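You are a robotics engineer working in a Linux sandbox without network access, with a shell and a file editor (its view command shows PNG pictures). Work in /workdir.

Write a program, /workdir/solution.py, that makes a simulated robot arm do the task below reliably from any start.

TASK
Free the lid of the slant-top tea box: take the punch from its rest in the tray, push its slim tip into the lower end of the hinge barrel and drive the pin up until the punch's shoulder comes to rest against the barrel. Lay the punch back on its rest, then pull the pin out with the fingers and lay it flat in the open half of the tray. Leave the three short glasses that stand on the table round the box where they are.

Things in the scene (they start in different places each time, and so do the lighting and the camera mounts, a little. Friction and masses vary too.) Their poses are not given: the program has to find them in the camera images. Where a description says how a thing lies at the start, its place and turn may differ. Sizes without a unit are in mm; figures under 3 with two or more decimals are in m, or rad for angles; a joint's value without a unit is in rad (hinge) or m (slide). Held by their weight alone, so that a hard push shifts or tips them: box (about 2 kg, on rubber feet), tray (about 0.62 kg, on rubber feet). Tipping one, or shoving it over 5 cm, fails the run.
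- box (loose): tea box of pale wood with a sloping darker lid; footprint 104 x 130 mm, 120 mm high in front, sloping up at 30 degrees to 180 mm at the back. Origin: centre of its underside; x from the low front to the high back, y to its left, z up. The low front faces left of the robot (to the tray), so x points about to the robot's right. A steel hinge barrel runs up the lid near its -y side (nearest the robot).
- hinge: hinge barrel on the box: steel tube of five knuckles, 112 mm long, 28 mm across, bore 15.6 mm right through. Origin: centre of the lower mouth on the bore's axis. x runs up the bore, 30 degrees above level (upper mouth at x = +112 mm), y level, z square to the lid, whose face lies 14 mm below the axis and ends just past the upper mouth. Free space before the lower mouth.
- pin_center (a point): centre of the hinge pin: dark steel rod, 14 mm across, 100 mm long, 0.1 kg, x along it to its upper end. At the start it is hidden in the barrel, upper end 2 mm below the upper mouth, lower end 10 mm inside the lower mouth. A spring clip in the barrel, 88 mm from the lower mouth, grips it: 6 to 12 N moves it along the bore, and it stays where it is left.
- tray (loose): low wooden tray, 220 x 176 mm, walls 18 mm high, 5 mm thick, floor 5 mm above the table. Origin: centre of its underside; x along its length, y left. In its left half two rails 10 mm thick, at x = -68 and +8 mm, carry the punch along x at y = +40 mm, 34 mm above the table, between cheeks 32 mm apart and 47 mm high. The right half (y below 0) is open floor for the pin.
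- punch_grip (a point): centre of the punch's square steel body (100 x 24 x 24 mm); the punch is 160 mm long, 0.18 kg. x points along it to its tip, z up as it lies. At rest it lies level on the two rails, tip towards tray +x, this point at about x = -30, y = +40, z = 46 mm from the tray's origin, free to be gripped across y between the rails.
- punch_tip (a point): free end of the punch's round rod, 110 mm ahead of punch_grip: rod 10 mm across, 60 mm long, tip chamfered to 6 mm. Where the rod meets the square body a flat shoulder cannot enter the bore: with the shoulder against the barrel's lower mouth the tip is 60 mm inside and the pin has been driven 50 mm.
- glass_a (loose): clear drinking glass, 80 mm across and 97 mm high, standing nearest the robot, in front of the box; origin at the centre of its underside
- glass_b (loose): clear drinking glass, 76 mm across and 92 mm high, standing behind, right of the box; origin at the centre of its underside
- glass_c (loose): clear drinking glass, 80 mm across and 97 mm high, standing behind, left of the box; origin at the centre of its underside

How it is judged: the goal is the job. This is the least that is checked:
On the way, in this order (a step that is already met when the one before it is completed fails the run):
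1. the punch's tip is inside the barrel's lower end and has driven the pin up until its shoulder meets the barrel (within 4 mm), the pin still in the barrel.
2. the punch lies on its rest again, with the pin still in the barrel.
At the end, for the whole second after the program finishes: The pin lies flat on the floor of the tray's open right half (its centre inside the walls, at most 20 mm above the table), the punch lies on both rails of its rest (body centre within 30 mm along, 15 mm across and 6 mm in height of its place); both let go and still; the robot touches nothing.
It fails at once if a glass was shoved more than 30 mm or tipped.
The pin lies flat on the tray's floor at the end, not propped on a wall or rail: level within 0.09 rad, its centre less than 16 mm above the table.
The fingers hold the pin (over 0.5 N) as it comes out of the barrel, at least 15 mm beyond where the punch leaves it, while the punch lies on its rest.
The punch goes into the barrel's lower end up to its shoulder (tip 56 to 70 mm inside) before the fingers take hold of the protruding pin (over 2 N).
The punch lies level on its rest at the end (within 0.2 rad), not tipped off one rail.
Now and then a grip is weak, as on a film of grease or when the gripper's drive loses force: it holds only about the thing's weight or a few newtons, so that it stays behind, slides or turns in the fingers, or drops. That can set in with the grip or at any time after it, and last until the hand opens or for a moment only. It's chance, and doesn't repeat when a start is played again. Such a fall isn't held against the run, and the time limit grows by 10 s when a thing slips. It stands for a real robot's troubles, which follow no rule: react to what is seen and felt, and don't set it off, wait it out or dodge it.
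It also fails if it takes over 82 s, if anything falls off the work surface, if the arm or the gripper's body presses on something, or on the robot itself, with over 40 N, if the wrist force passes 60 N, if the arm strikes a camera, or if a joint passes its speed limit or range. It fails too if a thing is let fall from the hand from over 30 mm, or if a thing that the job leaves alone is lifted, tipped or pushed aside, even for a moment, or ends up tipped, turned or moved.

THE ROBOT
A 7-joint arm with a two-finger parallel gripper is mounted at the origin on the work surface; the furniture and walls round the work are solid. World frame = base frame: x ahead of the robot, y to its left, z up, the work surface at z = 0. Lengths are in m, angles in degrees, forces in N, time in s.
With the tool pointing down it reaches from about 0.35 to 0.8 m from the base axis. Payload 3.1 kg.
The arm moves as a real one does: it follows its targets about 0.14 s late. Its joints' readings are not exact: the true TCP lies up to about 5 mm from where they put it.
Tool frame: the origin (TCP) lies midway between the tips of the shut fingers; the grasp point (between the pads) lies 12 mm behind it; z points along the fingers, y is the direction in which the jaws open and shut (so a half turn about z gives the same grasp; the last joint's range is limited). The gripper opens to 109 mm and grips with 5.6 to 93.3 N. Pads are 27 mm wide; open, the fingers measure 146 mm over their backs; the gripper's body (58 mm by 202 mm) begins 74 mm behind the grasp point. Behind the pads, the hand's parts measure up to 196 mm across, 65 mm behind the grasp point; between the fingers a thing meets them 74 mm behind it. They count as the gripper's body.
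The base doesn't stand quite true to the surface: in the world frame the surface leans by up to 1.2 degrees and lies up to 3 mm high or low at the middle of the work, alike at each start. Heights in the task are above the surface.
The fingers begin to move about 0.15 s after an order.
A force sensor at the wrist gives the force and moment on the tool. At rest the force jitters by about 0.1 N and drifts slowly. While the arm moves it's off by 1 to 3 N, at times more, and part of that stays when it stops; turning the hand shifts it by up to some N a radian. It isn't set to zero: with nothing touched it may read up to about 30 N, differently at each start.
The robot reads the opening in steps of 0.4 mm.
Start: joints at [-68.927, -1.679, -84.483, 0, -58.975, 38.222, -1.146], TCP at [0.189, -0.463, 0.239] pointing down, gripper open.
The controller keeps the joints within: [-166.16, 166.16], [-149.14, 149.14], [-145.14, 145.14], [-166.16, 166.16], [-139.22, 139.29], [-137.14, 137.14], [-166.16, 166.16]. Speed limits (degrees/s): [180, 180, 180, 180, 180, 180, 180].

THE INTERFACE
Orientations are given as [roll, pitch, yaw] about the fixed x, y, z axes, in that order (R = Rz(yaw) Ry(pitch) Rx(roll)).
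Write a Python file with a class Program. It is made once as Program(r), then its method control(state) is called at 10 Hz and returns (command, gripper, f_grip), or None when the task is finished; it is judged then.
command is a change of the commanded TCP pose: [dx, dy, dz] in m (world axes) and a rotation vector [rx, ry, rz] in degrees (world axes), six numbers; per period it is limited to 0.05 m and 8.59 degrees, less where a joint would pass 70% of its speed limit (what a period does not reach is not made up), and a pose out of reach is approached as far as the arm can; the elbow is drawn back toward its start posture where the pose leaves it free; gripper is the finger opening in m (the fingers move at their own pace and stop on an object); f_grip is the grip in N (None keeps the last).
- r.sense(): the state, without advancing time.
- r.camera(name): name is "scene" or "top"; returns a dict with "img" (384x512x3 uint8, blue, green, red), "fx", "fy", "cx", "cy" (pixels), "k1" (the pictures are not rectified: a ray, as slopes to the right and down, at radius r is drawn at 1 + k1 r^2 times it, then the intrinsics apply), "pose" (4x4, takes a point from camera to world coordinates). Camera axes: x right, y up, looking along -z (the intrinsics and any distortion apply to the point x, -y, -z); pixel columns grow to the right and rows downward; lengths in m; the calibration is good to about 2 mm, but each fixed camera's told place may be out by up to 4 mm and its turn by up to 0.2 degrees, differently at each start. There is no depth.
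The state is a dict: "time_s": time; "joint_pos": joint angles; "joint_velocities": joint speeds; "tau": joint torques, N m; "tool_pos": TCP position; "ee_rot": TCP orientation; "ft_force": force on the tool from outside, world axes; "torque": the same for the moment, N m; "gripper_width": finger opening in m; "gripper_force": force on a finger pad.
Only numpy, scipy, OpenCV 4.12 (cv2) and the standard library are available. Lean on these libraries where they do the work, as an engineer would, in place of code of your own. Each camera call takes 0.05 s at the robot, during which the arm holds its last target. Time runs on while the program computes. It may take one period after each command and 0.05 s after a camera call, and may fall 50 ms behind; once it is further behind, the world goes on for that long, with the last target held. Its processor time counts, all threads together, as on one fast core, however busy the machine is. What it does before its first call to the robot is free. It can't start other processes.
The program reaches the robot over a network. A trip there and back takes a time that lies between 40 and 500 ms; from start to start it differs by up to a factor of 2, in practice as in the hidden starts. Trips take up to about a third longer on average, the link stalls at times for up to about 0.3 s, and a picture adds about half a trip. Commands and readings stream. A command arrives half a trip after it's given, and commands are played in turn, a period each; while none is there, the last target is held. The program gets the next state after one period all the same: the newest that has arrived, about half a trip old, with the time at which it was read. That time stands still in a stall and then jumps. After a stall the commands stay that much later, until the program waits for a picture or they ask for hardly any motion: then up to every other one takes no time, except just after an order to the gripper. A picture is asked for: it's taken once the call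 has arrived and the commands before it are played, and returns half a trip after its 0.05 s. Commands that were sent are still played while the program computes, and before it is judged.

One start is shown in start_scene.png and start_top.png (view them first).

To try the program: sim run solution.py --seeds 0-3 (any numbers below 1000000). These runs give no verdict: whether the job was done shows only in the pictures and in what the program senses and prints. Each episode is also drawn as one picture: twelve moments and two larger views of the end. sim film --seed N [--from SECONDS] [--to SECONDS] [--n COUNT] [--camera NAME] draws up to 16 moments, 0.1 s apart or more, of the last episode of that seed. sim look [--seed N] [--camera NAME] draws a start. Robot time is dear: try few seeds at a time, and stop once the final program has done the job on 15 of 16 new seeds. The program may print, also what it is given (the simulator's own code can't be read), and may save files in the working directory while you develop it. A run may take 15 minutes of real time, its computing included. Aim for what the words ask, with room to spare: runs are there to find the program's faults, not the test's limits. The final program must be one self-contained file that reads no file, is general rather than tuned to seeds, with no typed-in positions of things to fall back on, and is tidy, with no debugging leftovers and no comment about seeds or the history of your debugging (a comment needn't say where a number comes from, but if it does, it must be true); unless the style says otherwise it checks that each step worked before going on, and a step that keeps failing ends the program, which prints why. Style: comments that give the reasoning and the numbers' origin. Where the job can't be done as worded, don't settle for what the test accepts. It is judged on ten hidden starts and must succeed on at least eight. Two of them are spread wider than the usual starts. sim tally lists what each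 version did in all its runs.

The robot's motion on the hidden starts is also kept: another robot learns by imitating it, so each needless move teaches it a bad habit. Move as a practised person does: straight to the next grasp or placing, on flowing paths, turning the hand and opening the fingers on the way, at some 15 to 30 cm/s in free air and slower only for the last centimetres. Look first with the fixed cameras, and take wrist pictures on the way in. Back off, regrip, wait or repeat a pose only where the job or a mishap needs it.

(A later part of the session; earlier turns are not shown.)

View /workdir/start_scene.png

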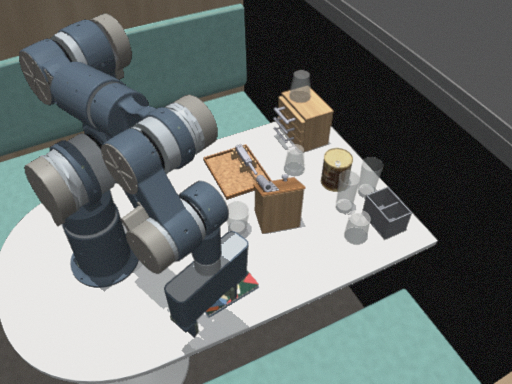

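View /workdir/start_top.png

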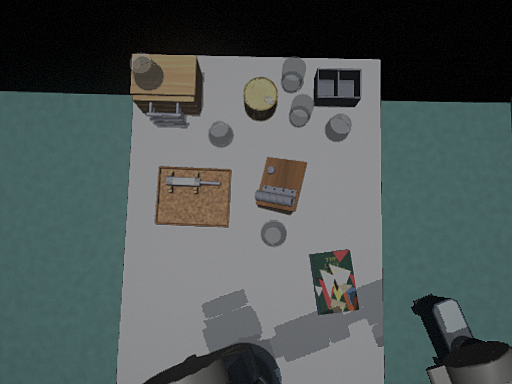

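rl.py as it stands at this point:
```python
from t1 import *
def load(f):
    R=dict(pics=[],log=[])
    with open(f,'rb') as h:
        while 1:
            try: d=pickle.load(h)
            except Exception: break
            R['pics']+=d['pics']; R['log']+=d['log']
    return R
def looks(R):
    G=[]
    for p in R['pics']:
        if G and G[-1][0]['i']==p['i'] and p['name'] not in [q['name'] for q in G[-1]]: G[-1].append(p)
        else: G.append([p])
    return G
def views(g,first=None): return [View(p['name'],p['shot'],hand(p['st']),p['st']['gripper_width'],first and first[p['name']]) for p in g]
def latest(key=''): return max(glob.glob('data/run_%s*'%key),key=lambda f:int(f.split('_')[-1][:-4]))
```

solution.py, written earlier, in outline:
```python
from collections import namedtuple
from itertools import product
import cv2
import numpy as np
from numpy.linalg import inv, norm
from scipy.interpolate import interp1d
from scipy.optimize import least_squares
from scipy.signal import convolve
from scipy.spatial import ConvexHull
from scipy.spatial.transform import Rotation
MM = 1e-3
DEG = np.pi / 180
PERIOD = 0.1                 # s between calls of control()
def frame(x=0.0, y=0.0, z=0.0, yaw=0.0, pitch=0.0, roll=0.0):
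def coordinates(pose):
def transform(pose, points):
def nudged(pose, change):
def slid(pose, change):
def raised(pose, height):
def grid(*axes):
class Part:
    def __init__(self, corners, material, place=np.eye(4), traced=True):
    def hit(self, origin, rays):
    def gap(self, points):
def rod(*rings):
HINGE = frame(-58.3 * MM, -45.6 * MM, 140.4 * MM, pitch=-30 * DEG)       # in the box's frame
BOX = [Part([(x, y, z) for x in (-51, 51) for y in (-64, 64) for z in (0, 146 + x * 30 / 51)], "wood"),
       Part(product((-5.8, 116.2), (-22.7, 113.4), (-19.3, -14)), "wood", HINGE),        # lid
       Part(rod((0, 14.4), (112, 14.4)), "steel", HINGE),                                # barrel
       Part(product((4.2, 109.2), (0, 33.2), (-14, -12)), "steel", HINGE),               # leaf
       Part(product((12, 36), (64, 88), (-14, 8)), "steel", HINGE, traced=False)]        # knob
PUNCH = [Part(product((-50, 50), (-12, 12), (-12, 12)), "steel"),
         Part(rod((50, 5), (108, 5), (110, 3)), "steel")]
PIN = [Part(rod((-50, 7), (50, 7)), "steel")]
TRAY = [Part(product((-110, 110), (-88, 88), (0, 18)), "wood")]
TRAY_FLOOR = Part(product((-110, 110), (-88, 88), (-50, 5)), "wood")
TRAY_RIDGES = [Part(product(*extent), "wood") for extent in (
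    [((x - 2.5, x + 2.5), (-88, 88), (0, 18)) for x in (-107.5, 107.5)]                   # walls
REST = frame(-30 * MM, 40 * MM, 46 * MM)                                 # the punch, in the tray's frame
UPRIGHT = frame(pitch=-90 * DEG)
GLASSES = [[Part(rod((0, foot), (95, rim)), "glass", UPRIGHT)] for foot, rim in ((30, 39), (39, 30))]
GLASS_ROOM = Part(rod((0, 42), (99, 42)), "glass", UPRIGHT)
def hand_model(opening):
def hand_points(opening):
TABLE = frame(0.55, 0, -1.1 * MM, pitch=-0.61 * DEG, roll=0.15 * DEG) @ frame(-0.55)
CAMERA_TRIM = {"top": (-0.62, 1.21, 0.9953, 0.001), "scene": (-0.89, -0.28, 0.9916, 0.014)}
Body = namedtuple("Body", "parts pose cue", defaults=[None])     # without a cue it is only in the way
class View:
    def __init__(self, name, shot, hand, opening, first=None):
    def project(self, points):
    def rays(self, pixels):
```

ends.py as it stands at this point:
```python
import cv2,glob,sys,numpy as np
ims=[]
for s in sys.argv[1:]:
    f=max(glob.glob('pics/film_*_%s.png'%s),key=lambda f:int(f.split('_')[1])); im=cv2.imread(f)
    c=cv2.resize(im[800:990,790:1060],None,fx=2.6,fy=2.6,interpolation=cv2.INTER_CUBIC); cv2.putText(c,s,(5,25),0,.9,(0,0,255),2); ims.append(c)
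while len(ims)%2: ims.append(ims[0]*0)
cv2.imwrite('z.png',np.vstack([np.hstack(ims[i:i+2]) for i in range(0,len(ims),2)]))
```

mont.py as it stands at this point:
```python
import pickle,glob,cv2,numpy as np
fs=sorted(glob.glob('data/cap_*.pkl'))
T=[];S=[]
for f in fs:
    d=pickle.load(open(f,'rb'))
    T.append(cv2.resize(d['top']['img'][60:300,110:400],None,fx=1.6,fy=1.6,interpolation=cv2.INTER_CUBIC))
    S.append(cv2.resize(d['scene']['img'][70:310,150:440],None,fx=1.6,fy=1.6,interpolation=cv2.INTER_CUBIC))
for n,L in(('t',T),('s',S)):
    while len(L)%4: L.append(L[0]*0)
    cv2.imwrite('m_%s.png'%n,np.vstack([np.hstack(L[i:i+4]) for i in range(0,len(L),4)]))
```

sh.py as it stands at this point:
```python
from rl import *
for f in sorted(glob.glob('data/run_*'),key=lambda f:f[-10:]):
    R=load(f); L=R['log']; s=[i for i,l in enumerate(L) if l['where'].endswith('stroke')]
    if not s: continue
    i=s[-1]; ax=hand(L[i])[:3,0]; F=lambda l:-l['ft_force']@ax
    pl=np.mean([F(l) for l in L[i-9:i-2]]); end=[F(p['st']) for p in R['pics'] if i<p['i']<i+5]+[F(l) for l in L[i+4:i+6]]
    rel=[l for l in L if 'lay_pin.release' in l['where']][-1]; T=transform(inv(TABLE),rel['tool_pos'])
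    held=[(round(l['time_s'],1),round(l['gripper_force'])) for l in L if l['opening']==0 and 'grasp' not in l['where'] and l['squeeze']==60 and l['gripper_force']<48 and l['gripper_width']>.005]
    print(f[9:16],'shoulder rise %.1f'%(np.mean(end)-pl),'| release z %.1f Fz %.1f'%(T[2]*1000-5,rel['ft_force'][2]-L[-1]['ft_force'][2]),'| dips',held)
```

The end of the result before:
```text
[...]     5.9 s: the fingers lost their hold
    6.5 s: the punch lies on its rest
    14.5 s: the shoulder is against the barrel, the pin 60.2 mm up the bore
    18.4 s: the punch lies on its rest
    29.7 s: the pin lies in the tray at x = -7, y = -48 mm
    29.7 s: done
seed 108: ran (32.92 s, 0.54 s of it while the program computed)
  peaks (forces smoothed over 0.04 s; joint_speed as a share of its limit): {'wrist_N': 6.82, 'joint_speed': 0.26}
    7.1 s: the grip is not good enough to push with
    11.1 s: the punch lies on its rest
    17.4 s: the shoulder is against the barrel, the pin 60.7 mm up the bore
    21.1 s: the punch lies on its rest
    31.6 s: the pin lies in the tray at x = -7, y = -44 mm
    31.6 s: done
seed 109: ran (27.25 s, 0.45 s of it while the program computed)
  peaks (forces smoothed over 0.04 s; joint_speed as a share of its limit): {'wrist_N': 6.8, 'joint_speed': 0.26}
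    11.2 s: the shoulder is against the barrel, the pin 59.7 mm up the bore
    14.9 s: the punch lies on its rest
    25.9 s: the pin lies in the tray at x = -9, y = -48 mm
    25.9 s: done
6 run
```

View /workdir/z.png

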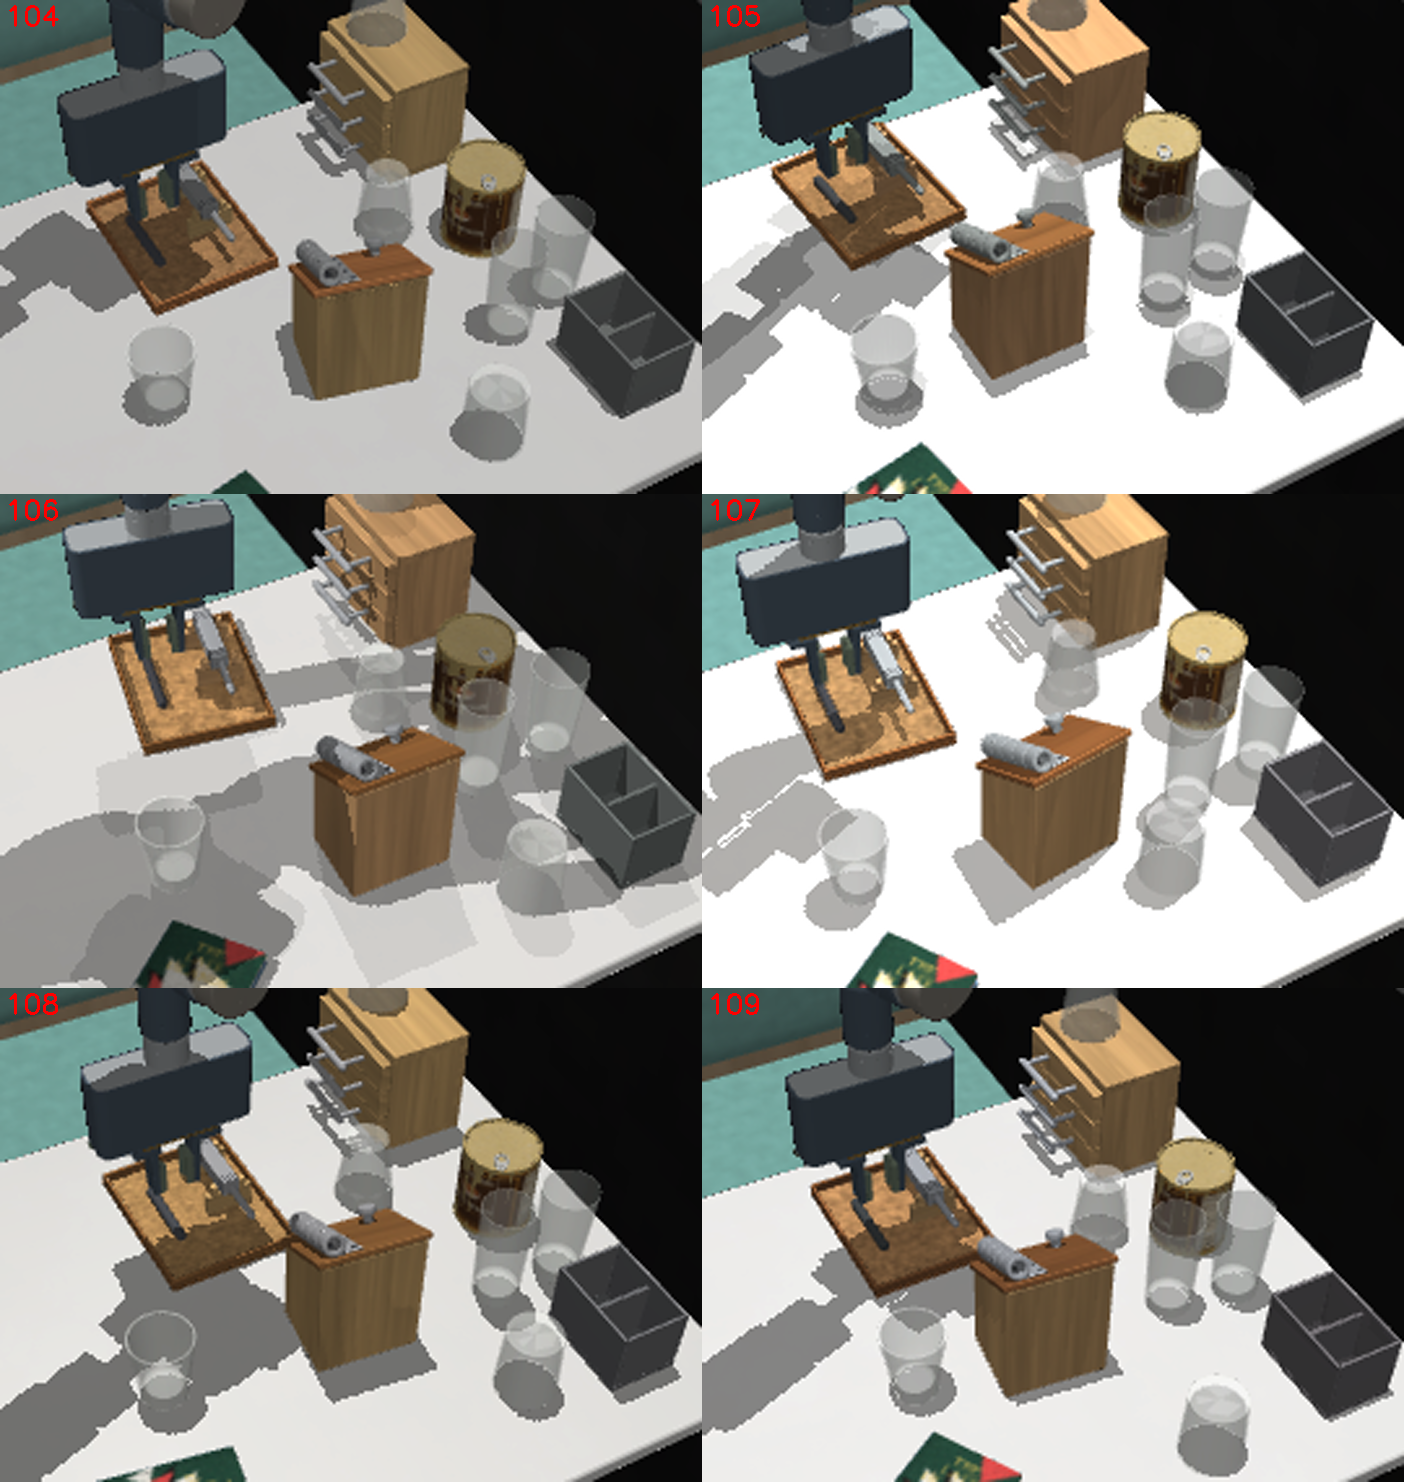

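```bash
cd /workdir && sim run solution.py --seeds 110-115 | tee f3.log | grep -v 'drawn\|printed'; python ends.py 110 111 112 113 114 115; sim tally
```

View /workdir/z.png

```text
seed 110: ran (26.57 s, 0.42 s of it while the program computed)
  peaks (forces smoothed over 0.04 s; joint_speed as a share of its limit): {'wrist_N': 6.58, 'joint_speed': 0.27}
    10.7 s: the shoulder is against the barrel, the pin 60.2 mm up the bore
    14.6 s: the punch lies on its rest
    25.2 s: the pin lies in the tray at x = -5, y = -48 mm
    25.2 s: done
seed 111: ran (27.86 s, 0.47 s of it while the program computed)
  peaks (forces smoothed over 0.04 s; joint_speed as a share of its limit): {'wrist_N': 6.45, 'joint_speed': 0.25}
    11.1 s: the shoulder is against the barrel, the pin 60.7 mm up the bore
    14.8 s: the punch lies on its rest
    26.5 s: the pin lies in the tray at x = -11, y = -61 mm
    26.5 s: done
seed 112: ran (37.07 s, 0.71 s of it while the program computed)
  peaks (forces smoothed over 0.04 s; joint_speed as a share of its limit): {'wrist_N': 11.45, 'joint_speed': 0.26}
    13.3 s: the shoulder is against the barrel, the pin 61.7 mm up the bore
    18.7 s: the punch lies on its rest
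    23.3 s: the fingers lost their hold
    35.7 s: the pin lies in the tray at x = -7, y = -44 mm
    35.7 s: done
seed 113: ran (28.81 s, 0.48 s of it while the program computed)
  peaks (forces smoothed over 0.04 s; joint_speed as a share of its limit): {'wrist_N': 19.82, 'joint_speed': 0.27}
    11.6 s: the shoulder is against the barrel, the pin 60.2 mm up the bore
    15.9 s: the punch lies on its rest
    27.5 s: the pin lies in the tray at x = -7, y = -51 mm
    27.5 s: done
seed 114: ran (28.37 s, 0.42 s of it while the program computed)
  peaks (forces smoothed over 0.04 s; joint_speed as a share of its limit): {'wrist_N': 6.69, 'joint_speed': 0.29}
    11.1 s: the shoulder is against the barrel, the pin 60.7 mm up the bore
    15.2 s: the punch lies on its rest
    27.0 s: the pin lies in the tray at x = -9, y = -48 mm
    27.0 s: done
seed 115: ran (26.69 s, 0.38 s of it while the program computed)
  peaks (forces smoothed over 0.04 s; joint_speed as a share of its limit): {'wrist_N': 5.92, 'joint_speed': 0.28}
    10.7 s: the shoulder is against the barrel, the pin 60.7 mm up the bore
    14.5 s: the punch lies on its rest
    25.4 s: the pin lies in the tray at x = -9, y = -42 mm
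    25.4 s: done
6 run
versions 1-1: 3 runs
version 2, cap.py: 13 runs, on seeds 3-15; peak wrist force 1 N, highest fall 0 mm, largest shift of a thing to be left alone 0 mm
version 3, exp1.py: 1 runs, on seeds 0; peak wrist force 43 N, highest fall 0 mm, largest shift of a thing to be left alone 0 mm
version 4, exp2.py: 3 runs, on seeds 0-2; peak wrist force 61 N, highest fall 0 mm, largest shift of a thing to be left alone 0 mm
version 5, dev.py: 4 runs, on seeds 3-6; peak wrist force 38 N, highest fall 2 mm, largest shift of a thing to be left alone 0 mm
version 6, dev.py: 3 runs, on seeds 7-9; peak wrist force 24 N, highest fall 1 mm, largest shift of a thing to be left alone 0 mm
version 7, dev.py: 6 runs, on seeds 10-15; peak wrist force 14 N, highest fall 1 mm, largest shift of a thing to be left alone 0 mm
version 8, dev.py: 8 runs, on seeds 16-23; peak wrist force 23 N, highest fall 2 mm, largest shift of a thing to be left alone 0 mm
version 9, dev.py: 1 runs, on seeds 24; peak wrist force 15 N, highest fall 57 mm, largest shift of a thing to be left alone 0 mm
version 10, dev.py: 2 runs, on seeds 25-26; peak wrist force 6 N, highest fall 119 mm, largest shift of a thing to be left alone 0 mm
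version 11, dev.py: 1 runs, on seeds 27; peak wrist force 7 N, highest fall 0 mm, largest shift of a thing to be left alone 0 mm
version 12, dev.py: 1 runs, on seeds 28; peak wrist force 7 N, highest fall 76 mm, largest shift of a thing to be left alone 0 mm
version 13, solution.py as it stands: 16 runs, on seeds 100-115; peak wrist force 20 N, highest fall 2 mm, largest shift of a thing to be left alone 29 mm
```

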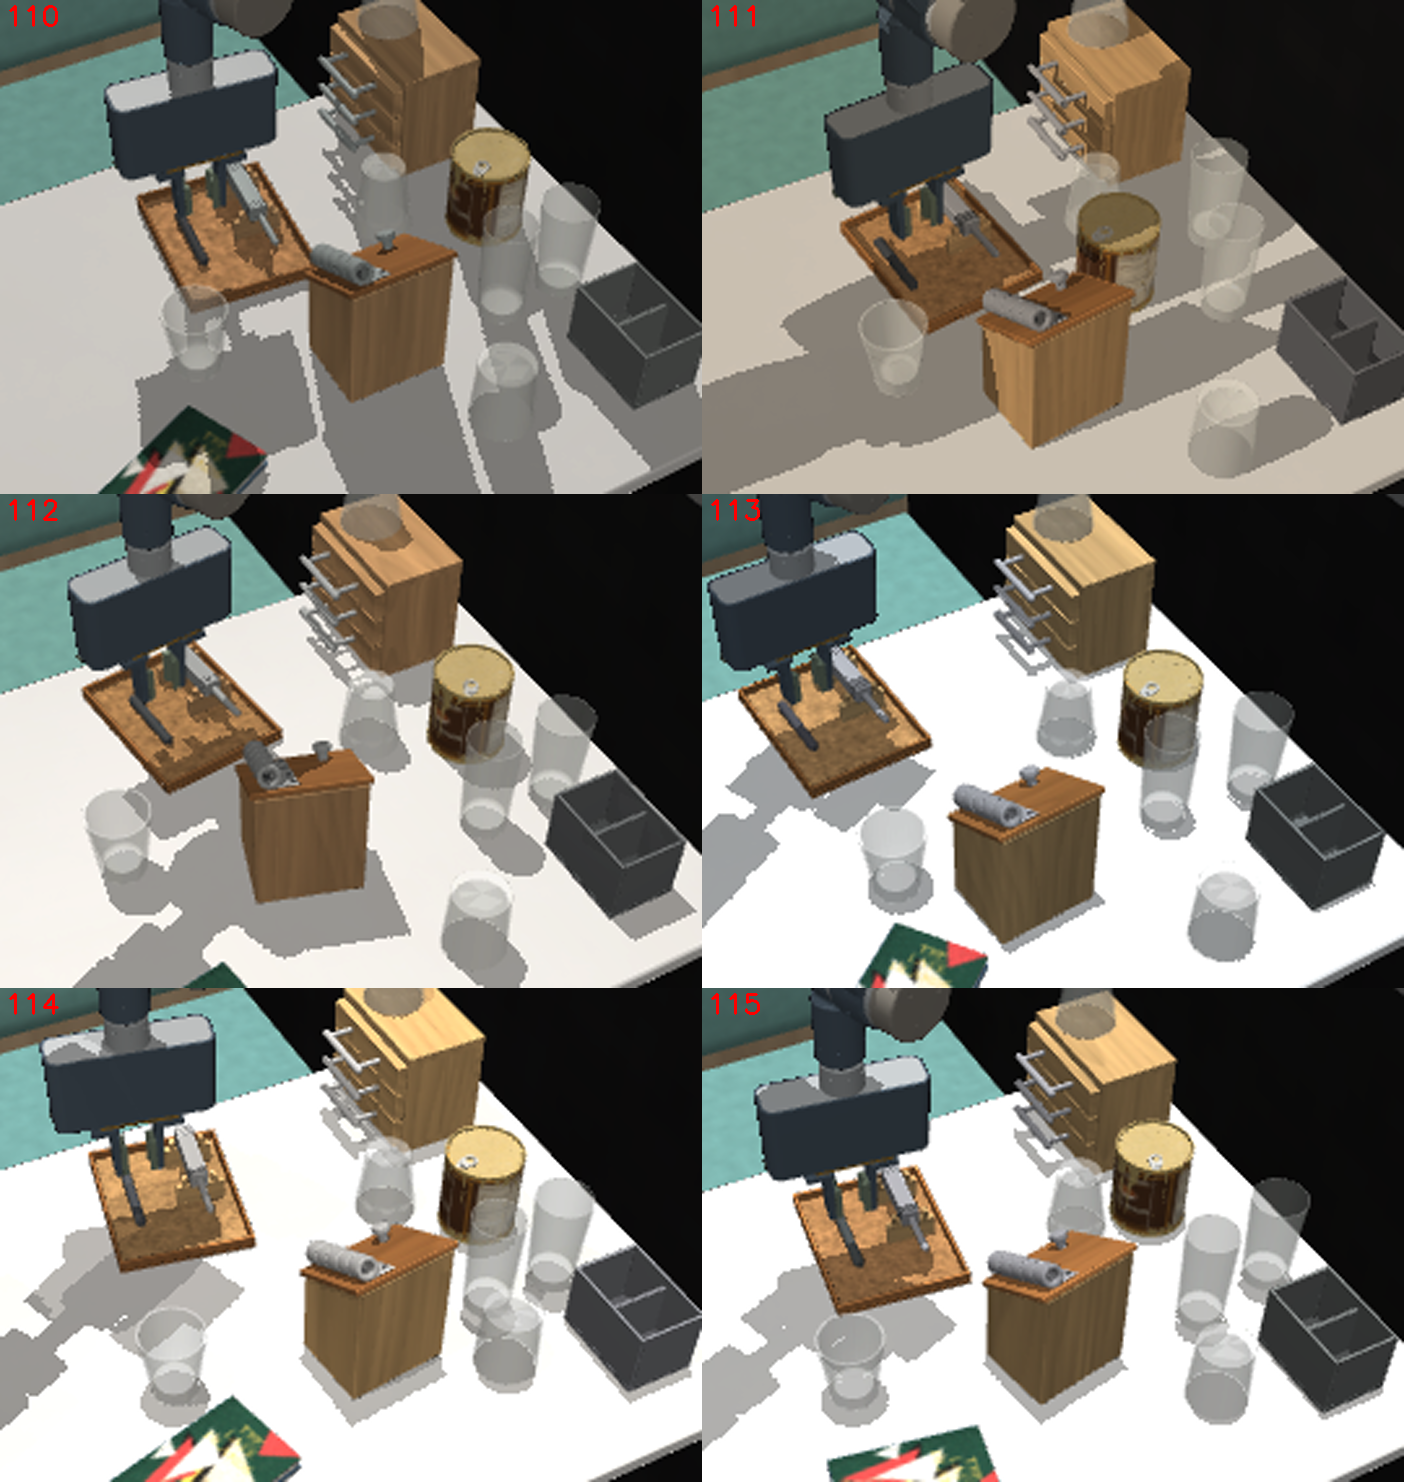

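```bash
cd /workdir && python - <<'E'
import cv2,glob,numpy as np
ims=[]
for s in range(100,116):
    f=max(glob.glob('pics/film_*_%s.png'%s),key=lambda f:int(f.split('_')[1])); im=cv2.imread(f)
    a=im[0:225,0:300].astype(int); b=im[450:675,900:1200].astype(int)
    d=np.clip(abs(a-b).max(2)*5,0,255).astype(np.uint8)[50:190,100:260]
    d=cv2.resize(d,None,fx=2.5,fy=2.5); cv2.putText(d,str(s),(300,25),0,.9,255,2); ims.append(d)
cv2.imwrite('z.png',np.vstack([np.hstack(ims[i:i+4]) for i in range(0,16,4)]))
E
ls pics | grep 113
```

View /workdir/z.png

```text
film_62_113.png
```

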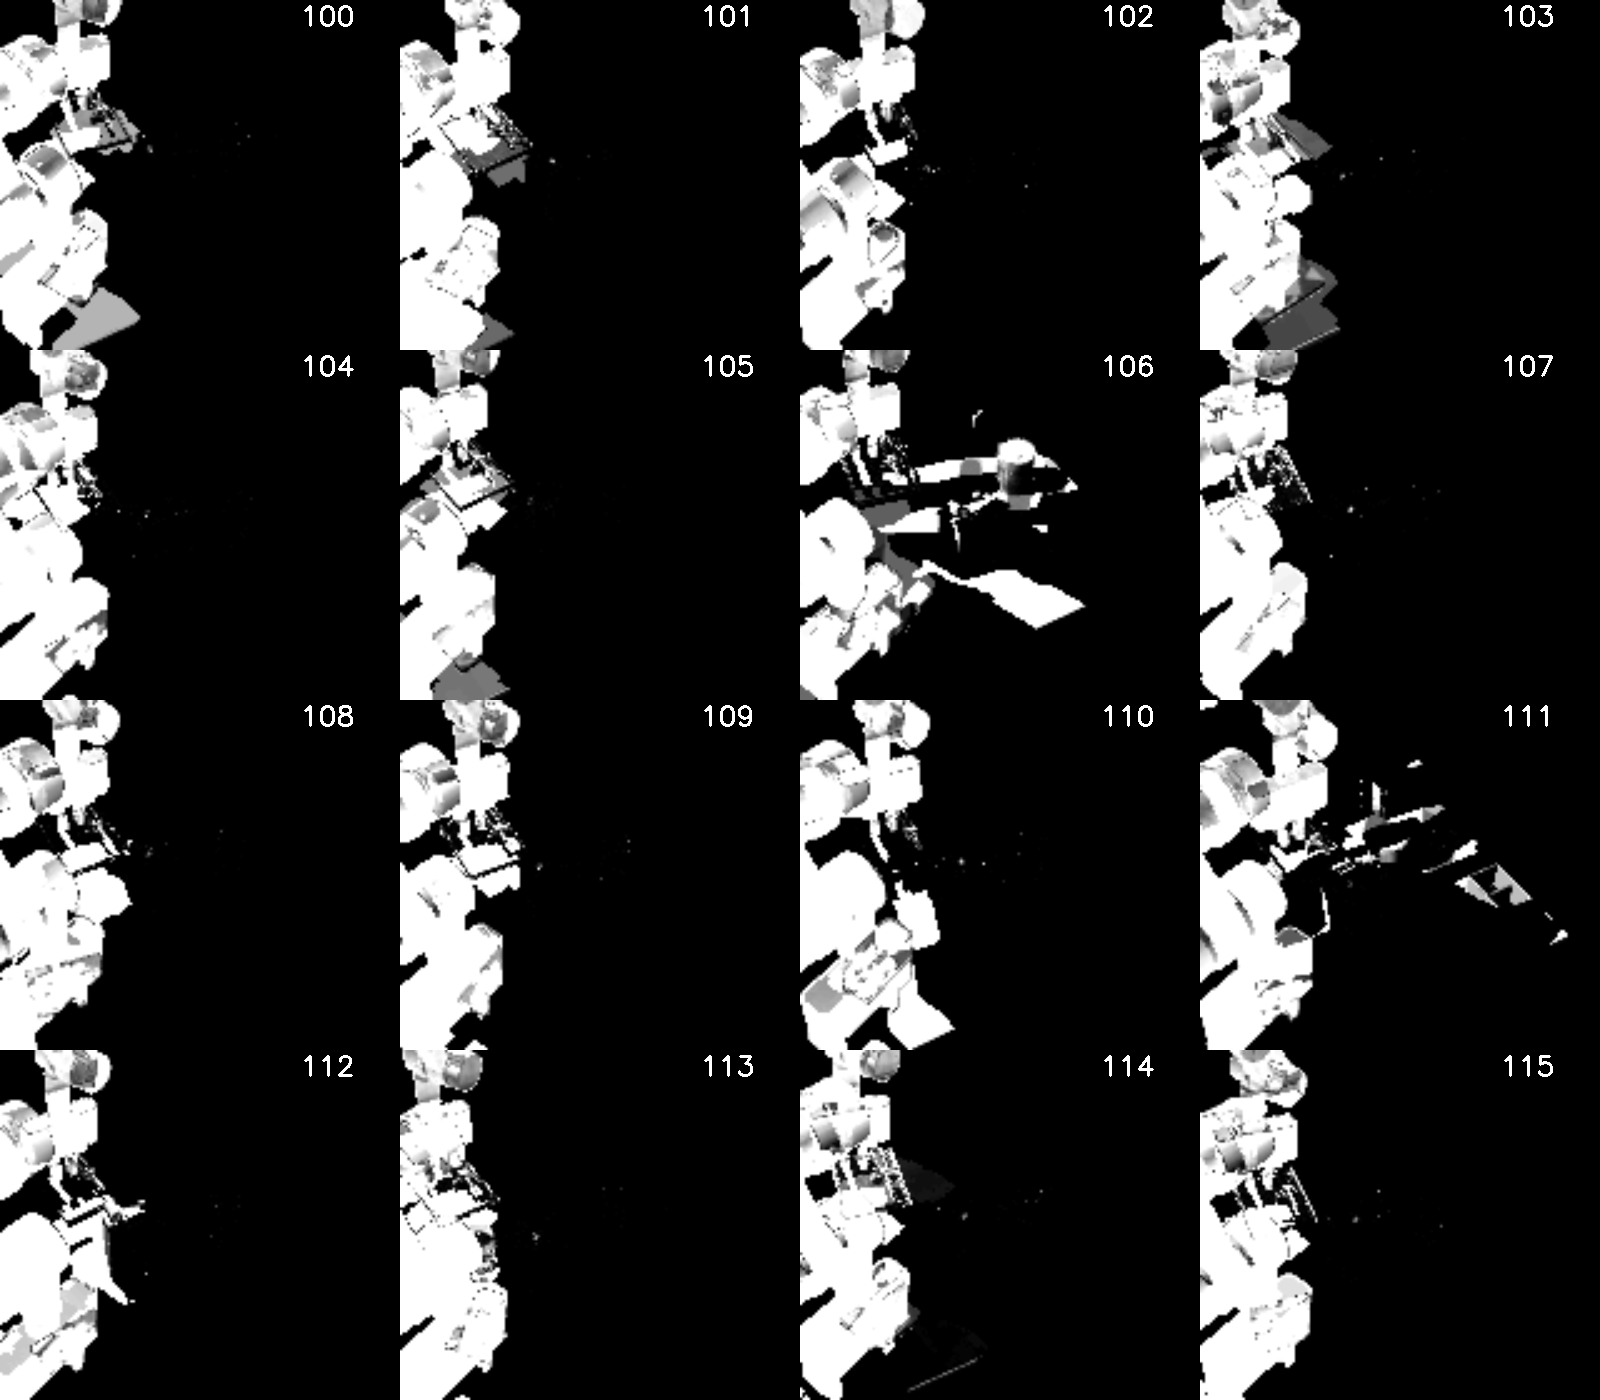

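```bash
cd /workdir && sim film --seed 113 --from 5 --to 14 --n 16 --camera top; sim look --seed 113 --camera top
```

```text
picture: /workdir/pics/part_2_113.png
picture: /workdir/pics/look_3.png
```

View /workdir/pics/part_2_113.png

View /workdir/pics/film_62_113.png

View /workdir/pics/look_3.png

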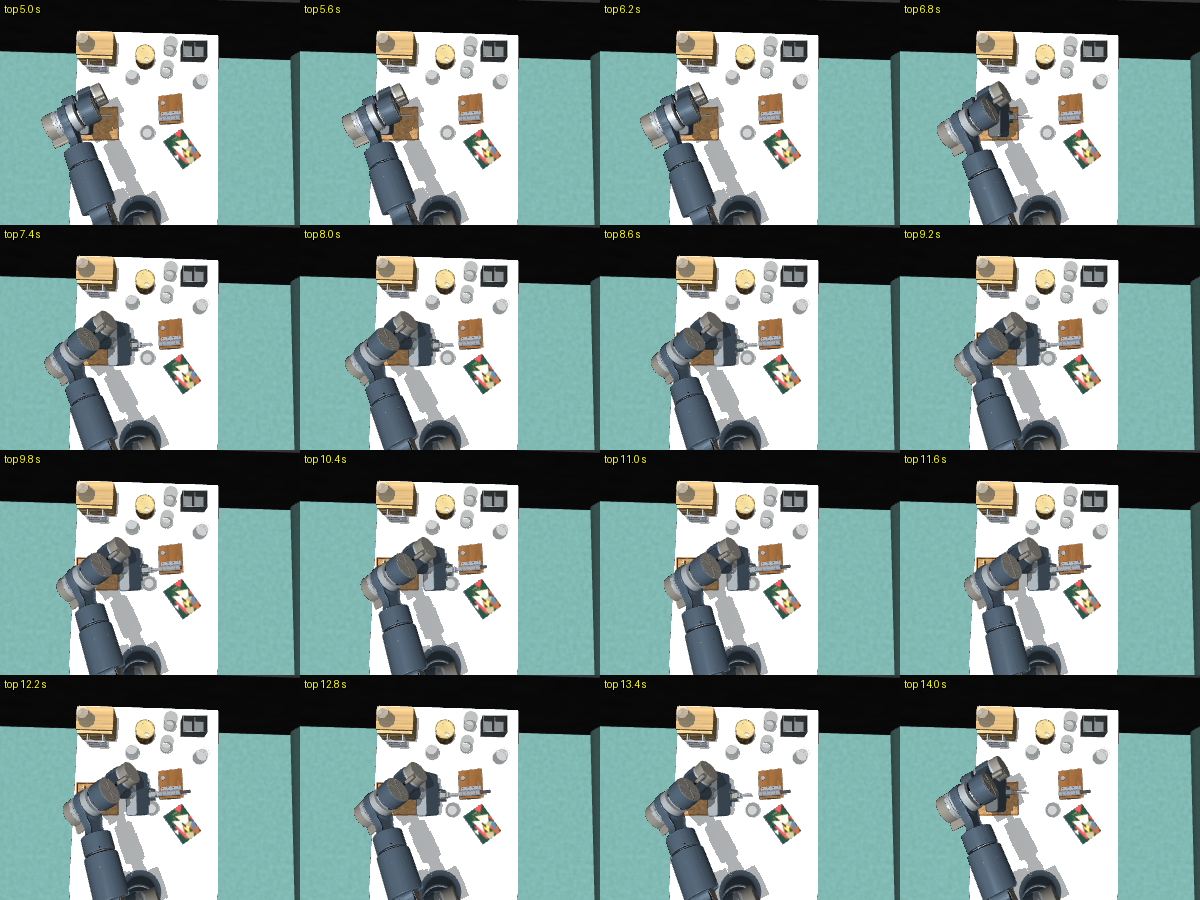

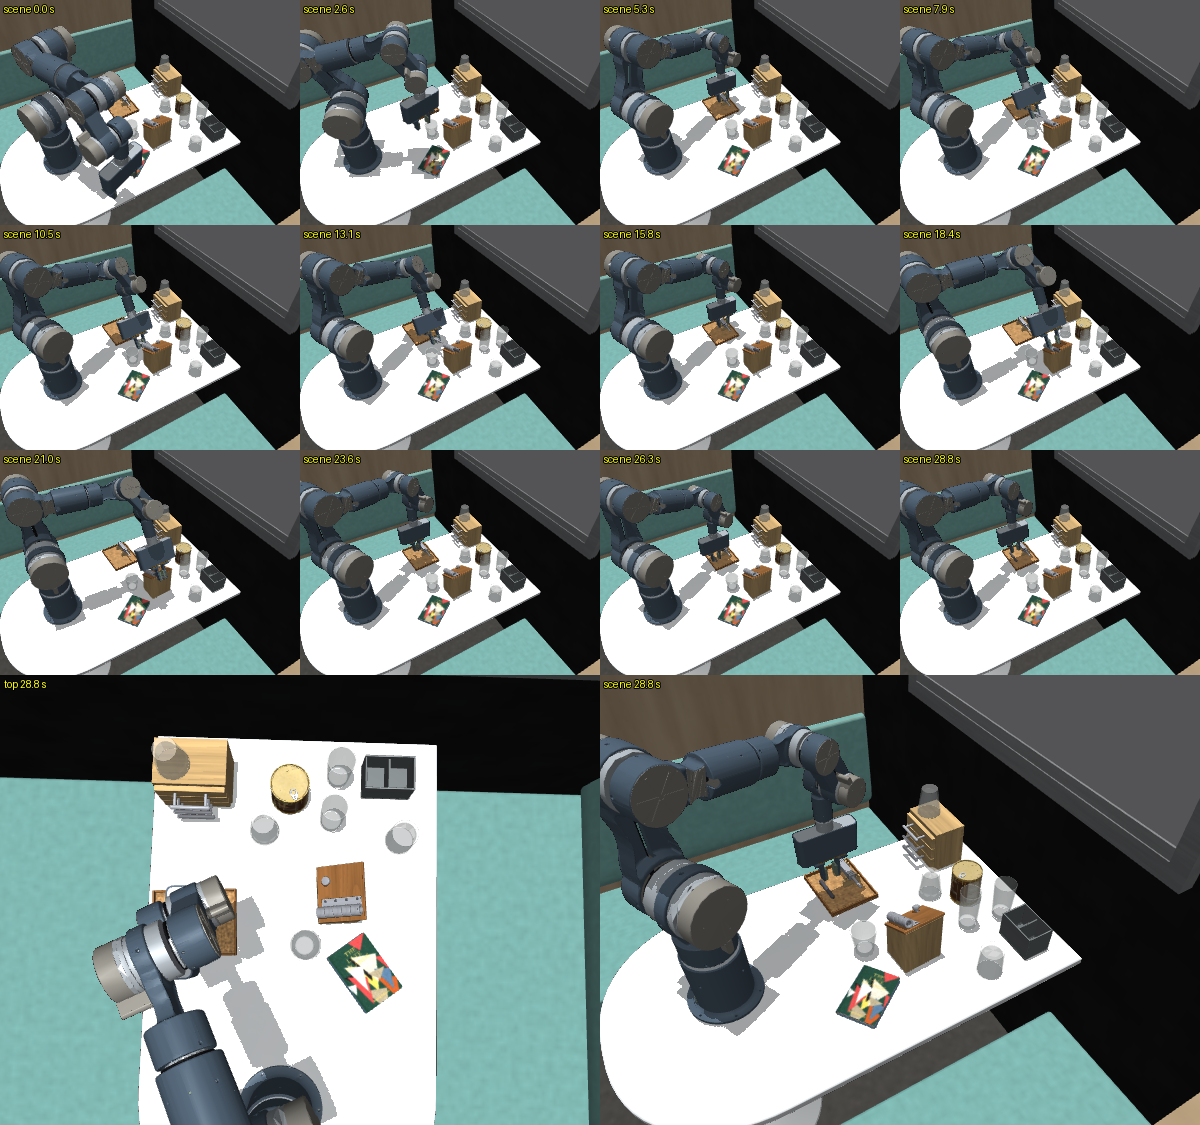

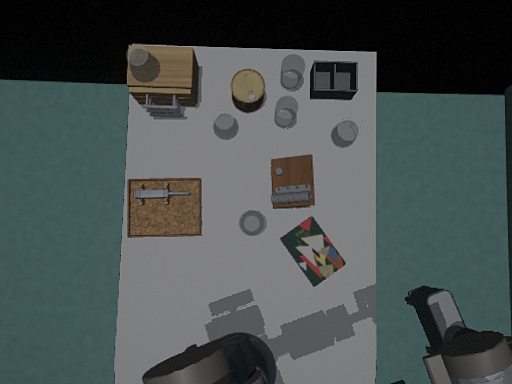

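```bash
cd /workdir && for a in "7.0 10.0" "10.2 13.2"; do set -- $a; sim film --seed 113 --from $1 --to $2 --n 16 --camera scene;  sim film --seed 113 --from $1 --to $2 --n 16 --camera top; done; python - <<'E'
import cv2,glob,numpy as np
fs=sorted(glob.glob('pics/part_*_113.png'),key=lambda f:int(f.split('_')[1]))[-4:]
for name,ff,(x,y) in (('z.png',fs[0::2],(105,85)),('z2.png',fs[1::2],(118,95))):
    T=[]
    for f in ff:
        im=cv2.imread(f)
        for k in range(16):
            t=im[k//4*225:k//4*225+225,k%4*300:k%4*300+300]; c=cv2.resize(t[y:y+64,x:x+64],None,fx=3.5,fy=3.5,interpolation=cv2.INTER_CUBIC); c[:16,:80]=t[2:18,:80]; T.append(c)
    cv2.imwrite(name,np.vstack([np.hstack(T[i:i+8]) for i in range(0,32,8)]))
E
```

View /workdir/z.png

View /workdir/z2.png

```text
picture: /workdir/pics/part_3_113.png
picture: /workdir/pics/part_4_113.png
picture: /workdir/pics/part_5_113.png
picture: /workdir/pics/part_6_113.png
```

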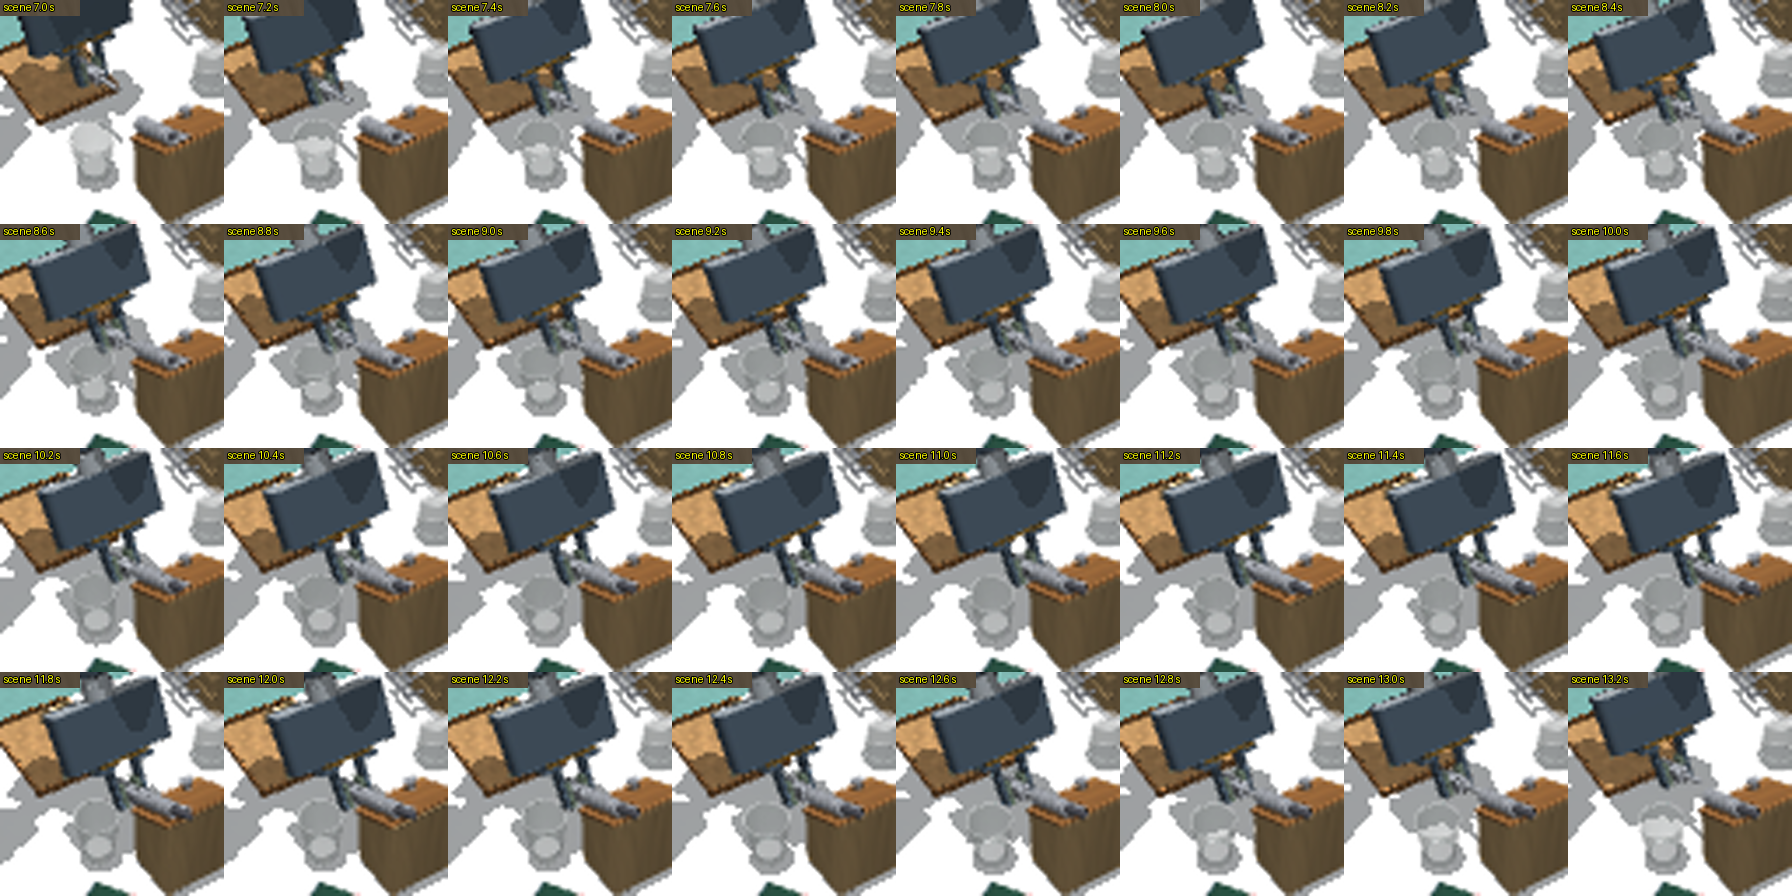

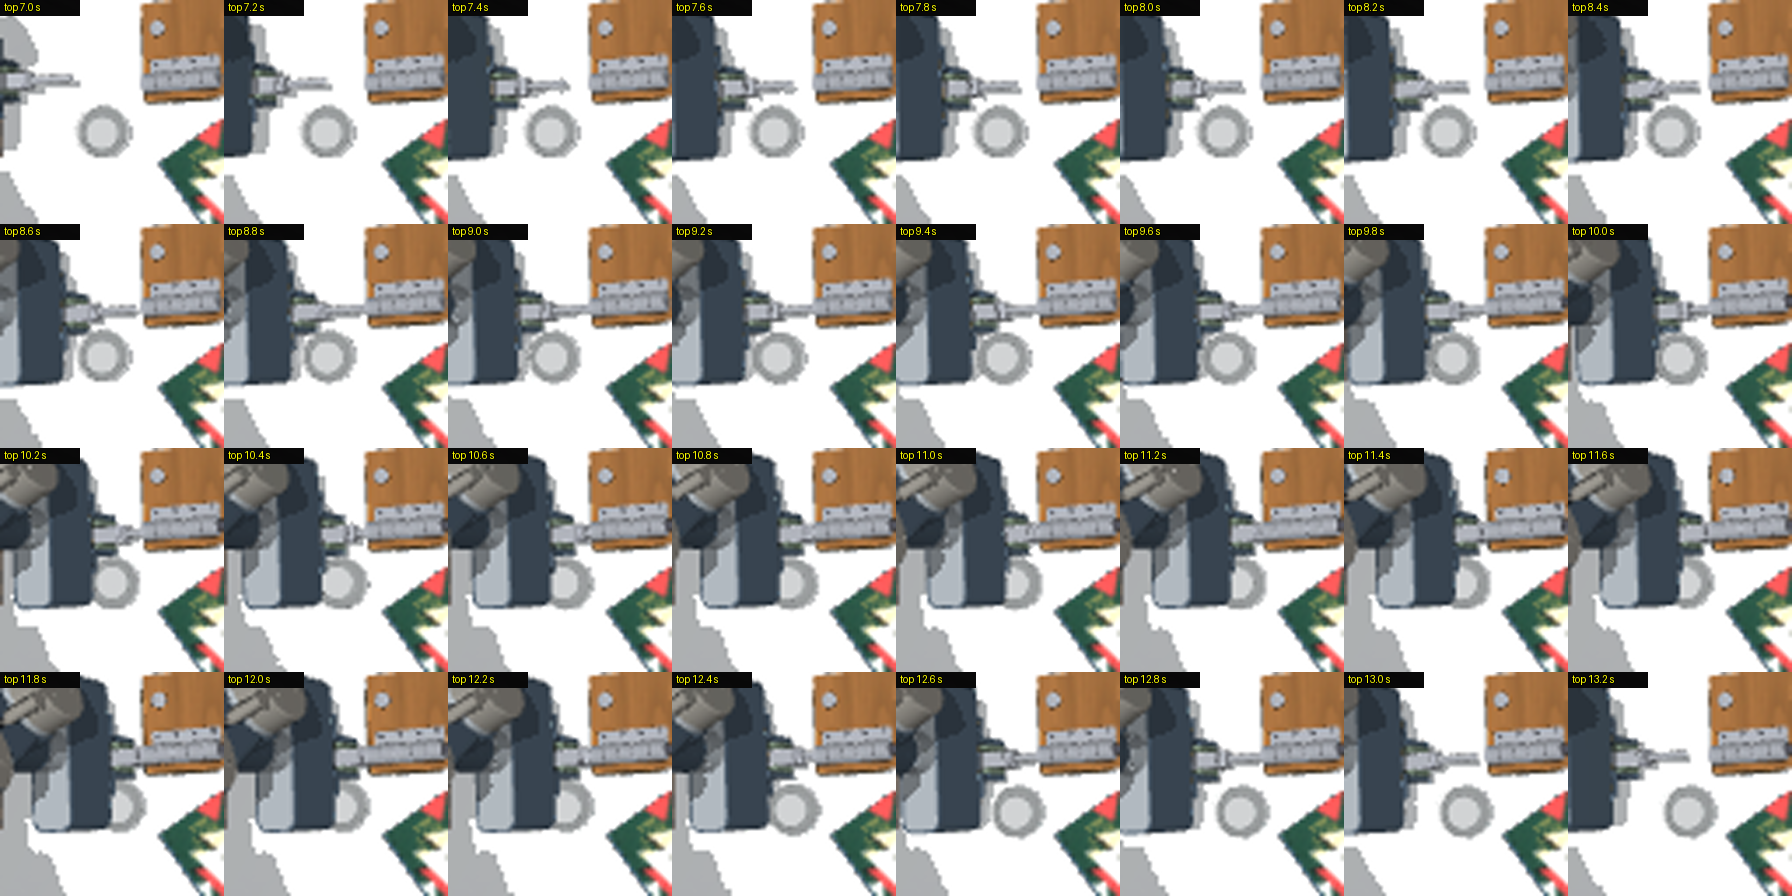

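```bash
cd /workdir && mkdir -p looks && time (for s in 113 $(seq 1000 1009); do p=$(sim look --seed $s --camera top | sed 's/picture: //'); mv $p looks/top_$s.png; done); cat > g1.py <<'E'
import solution as S, glob, pickle, numpy as np, time
from solution import *
from rl import load, looks, hand
np.set_printoptions(precision=0,suppress=True,linewidth=200)
seen=set(); out=[]
for f in sorted(glob.glob('data/cap_*.pkl'))+sorted(glob.glob('data/run_*')):
    if 'cap_' in f: d=pickle.load(open(f,'rb')); sh=[d['top'],d['scene']]; st=d['st']
    else: g=looks(load(f))[0]; sh=[p['shot'] for p in g]; st=g[0]['st']
    k='%.5f'%sh[0]['pose'][0][3]
    if k in seen: continue
    seen.add(k); out.append((k,sh,st))
pickle.dump(out,open('firsts.pkl','wb'))
for k,sh,st in out:
    vs=[View(n,s,hand(st),st['gripper_width']) for n,s in zip(('top','scene'),sh)]
    (box,tray,punch),_=survey(vs); t=time.process_time(); G=locate_glasses(vs,[Body(BOX,box),Body(TRAY,tray)]); t=time.process_time()-t
    M=box@frame(HINGE[0,3],HINGE[1,3]); a=min(G,key=lambda g:g[0,3])
    print(k,'box',coordinates(box)[[0,1,3]]*[1000,1000,57.3],'tray',coordinates(tray)[[0,1,3]]*[1000,1000,57.3],'a',a[:2,3]*1000,'rel',(inv(M)@a)[:2,3]*1000,'%.1f'%t,*[g[:2,3]*1000 for g in G])
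E
OMP_NUM_THREADS=1 OPENBLAS_NUM_THREADS=1 python g1.py
```

```text
0.34216 box [ 608. -123.  -81.] tray [ 523.  152. -100.] a [380.   0.] rel [-100. -159.] 0.7 [755. 110.] [380.   0.] [ 730. -285.] [ 865. -230.] [ 855. -130.] [ 865. -295.]
0.34482 box [568. -78. -80.] tray [551. 153. -96.] a [385. -50.] rel [  -0. -130.] 0.5 [ 720. -310.] [730.  70.] [ 785. -130.] [385. -50.] [ 865. -235.] [ 865. -310.]
0.34577 box [599. -88. -97.] tray [453. 196. -96.] a [410. -50.] rel [  45. -147.] 0.6 [ 735. -280.] [745. 105.] [410. -50.] [ 855. -235.] [765. -90.] [ 855. -300.]
0.34621 box [ 598. -118.  -78.] tray [ 480.  225. -100.] a [355.   5.] rel [-114. -166.] 0.6 [ 710. -230.] [730.  65.] [355.   5.] [ 855. -230.] [ 765. -105.] [ 855. -300.]
0.34818 box [ 549. -110. -106.] tray [479. 165. -90.] a [415. -75.] rel [ 62. -93.] 0.5 [ 860. -230.] [415. -75.] [ 625. -305.] [730.  90.] [680. 125.] [ 860. -300.]
0.34860 box [ 592.  -88. -106.] tray [461. 231. -82.] a [350. -70.] rel [ 106. -192.] 0.6 [ 700. -220.] [750. 100.] [350. -70.] [ 790. -100.] [ 865. -230.] [540. -80.]
0.35138 box [ 562.  -78. -101.] tray [552. 239. -89.] a [420. -25.] rel [  34. -104.] 0.6 [420. -25.] [730. 110.] [ 735. -270.] [780. -85.] [ 855. -235.] [700.  55.]
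0.35444 box [ 583. -123.  -94.] tray [566. 236. -82.] a [315. -70.] rel [  25. -226.] 0.6 [750.  85.] [ 760. -310.] [315. -70.] [ 860. -240.] [ 865. -130.] [ 855. -310.]
0.35472 box [ 561. -123. -104.] tray [523. 189. -98.] a [365.  10.] rel [ -23. -177.] 0.6 [365.  10.] [735. 110.] [ 855. -240.] [ 690. -295.] [375. -50.] [ 860. -115.]
0.35819 box [ 608. -133. -102.] tray [465. 236. -94.] a [345. -65.] rel [  47. -226.] 0.6 [740.  80.] [345. -65.] [ 710. -245.] [ 835. -130.] [ 860. -235.] [740. -35.]
0.36827 box [ 587. -131. -107.] tray [ 527.  190. -102.] a [405. -90.] rel [  71. -140.] 0.6 [740.  70.] [405. -90.] [ 730. -325.] [ 855. -240.] [ 860. -315.] [ 760. -130.]
0.36985 box [605. -85. -98.] tray [494. 230. -83.] a [355. -80.] rel [  89. -202.] 0.5 [750. 110.] [ 685. -300.] [ 750. -170.] [355. -80.] [ 865. -230.] [695.  20.]
0.37027 box [ 546. -129.  -87.] tray [563. 181. -90.] a [350. -35.] rel [ -46. -146.] 0.7 [750.  90.] [ 730. -265.] [350. -35.] [ 795. -135.] [ 850. -235.] [ 850. -310.]
0.37056 box [580. -78. -75.] tray [529. 159. -89.] a [ 345. -100.] rel [  17. -187.] 0.6 [ 345. -100.] [750. 100.] [ 855. -230.] [ 725. -290.] [ 865. -105.] [ 855. -300.]
0.37243 box [ 586.  -82. -100.] tray [547. 231. -95.] a [400. -20.] rel [  28. -148.] 0.6 [400. -20.] [725.  85.] [ 700. -300.] [ 780. -135.] [ 860. -235.] [670.  -5.]
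0.33977 box [ 573.  -95. -105.] tray [501. 215. -85.] a [340. -65.] rel [  87. -188.] 0.4 [ 735. -240.] [755.  65.] [ 795. -150.] [340. -65.] [ 855. -240.] [ 855. -310.]
0.34219 box [ 601.  -81. -106.] tray [532. 221. -83.] a [380. -30.] rel [  71. -181.] 0.5 [725. 100.] [ 685. -250.] [380. -30.] [820. -95.] [ 860. -230.] [520. -70.]
0.34468 box [ 587. -119.  -83.] tray [533. 205. -85.] a [365. -75.] rel [ -12. -169.] 0.4 [740. 100.] [ 695. -275.] [365. -75.] [ 855. -235.] [785. -85.] [ 845. -105.]
0.34981 box [ 571.  -78. -105.] tray [500. 223. -91.] a [340. -20.] rel [  63. -193.] 0.5 [750.  90.] [ 720. -250.] [340. -20.] [ 765. -120.] [ 850. -120.] [ 860. -230.]
0.35022 box [ 575. -125.  -83.] tray [461. 232. -94.] a [405. -50.] rel [ -38. -114.] 0.6 [755.  70.] [ 710. -255.] [405. -50.] [ 785. -110.] [ 860. -225.] [ 860. -300.]
0.35185 box [ 551. -151.  -95.] tray [497. 173. -80.] a [ 395. -110.] rel [  30. -113.] 0.6 [735.  85.] [ 395. -110.] [ 850. -245.] [ 860. -315.] [ 685. -280.] [ 400. -235.]
0.35296 box [ 591. -102. -103.] tray [584. 196. -94.] a [345. -35.] rel [  50. -209.] 0.5 [ 855. -245.] [345. -35.] [745.  60.] [ 725. -290.] [ 800. -150.] [ 690. -340.]
0.35684 box [ 593. -123.  -96.] tray [485. 216. -97.] a [360. -90.] rel [  50. -190.] 0.6 [750.  95.] [ 715. -230.] [360. -90.] [ 860. -235.] [ 530. -100.] [ 850. -300.]
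0.36801 box [ 599. -135.  -95.] tray [466. 163. -88.] a [335. -85.] rel [  29. -222.] 0.5 [750. 100.] [335. -85.] [ 850. -235.] [ 685. -265.] [ 790. -135.] [ 515. -170.]
0.36835 box [ 601. -100. -104.] tray [532. 249. -86.] a [385. -95.] rel [ 106. -165.] 0.6 [735.  90.] [385. -95.] [ 865. -230.] [ 650. -315.] [540. -80.] [705.  35.]
0.36911 box [ 565. -111.  -90.] tray [571. 195. -92.] a [385. -20.] rel [ -33. -135.] 0.6 [725. 100.] [ 715. -230.] [385. -20.] [ 865. -105.] [ 855. -235.] [ 800. -110.]
0.37237 box [ 605. -110. -105.] tray [527. 186. -91.] a [410. -40.] rel [  40. -161.] 0.6 [ 695. -275.] [735.  85.] [410. -40.] [ 855. -235.] [ 855. -305.] [ 855. -100.]
0.37301 box [ 564. -134.  -85.] tray [ 508.  228. -100.] a [345. -70.] rel [ -25. -167.] 0.6 [740.  75.] [ 685. -315.] [345. -70.] [ 850. -240.] [ 810. -145.] [ 865. -315.]
0.37581 box [ 563. -118.  -89.] tray [563. 148. -95.] a [ 335. -190.] rel [ 128. -184.] 0.6 [745.  90.] [ 865. -225.] [ 750. -270.] [ 860. -310.] [ 335. -190.] [810. -75.]

real	1m25.191s
user	0m0.905s
sys	0m0.321s
```

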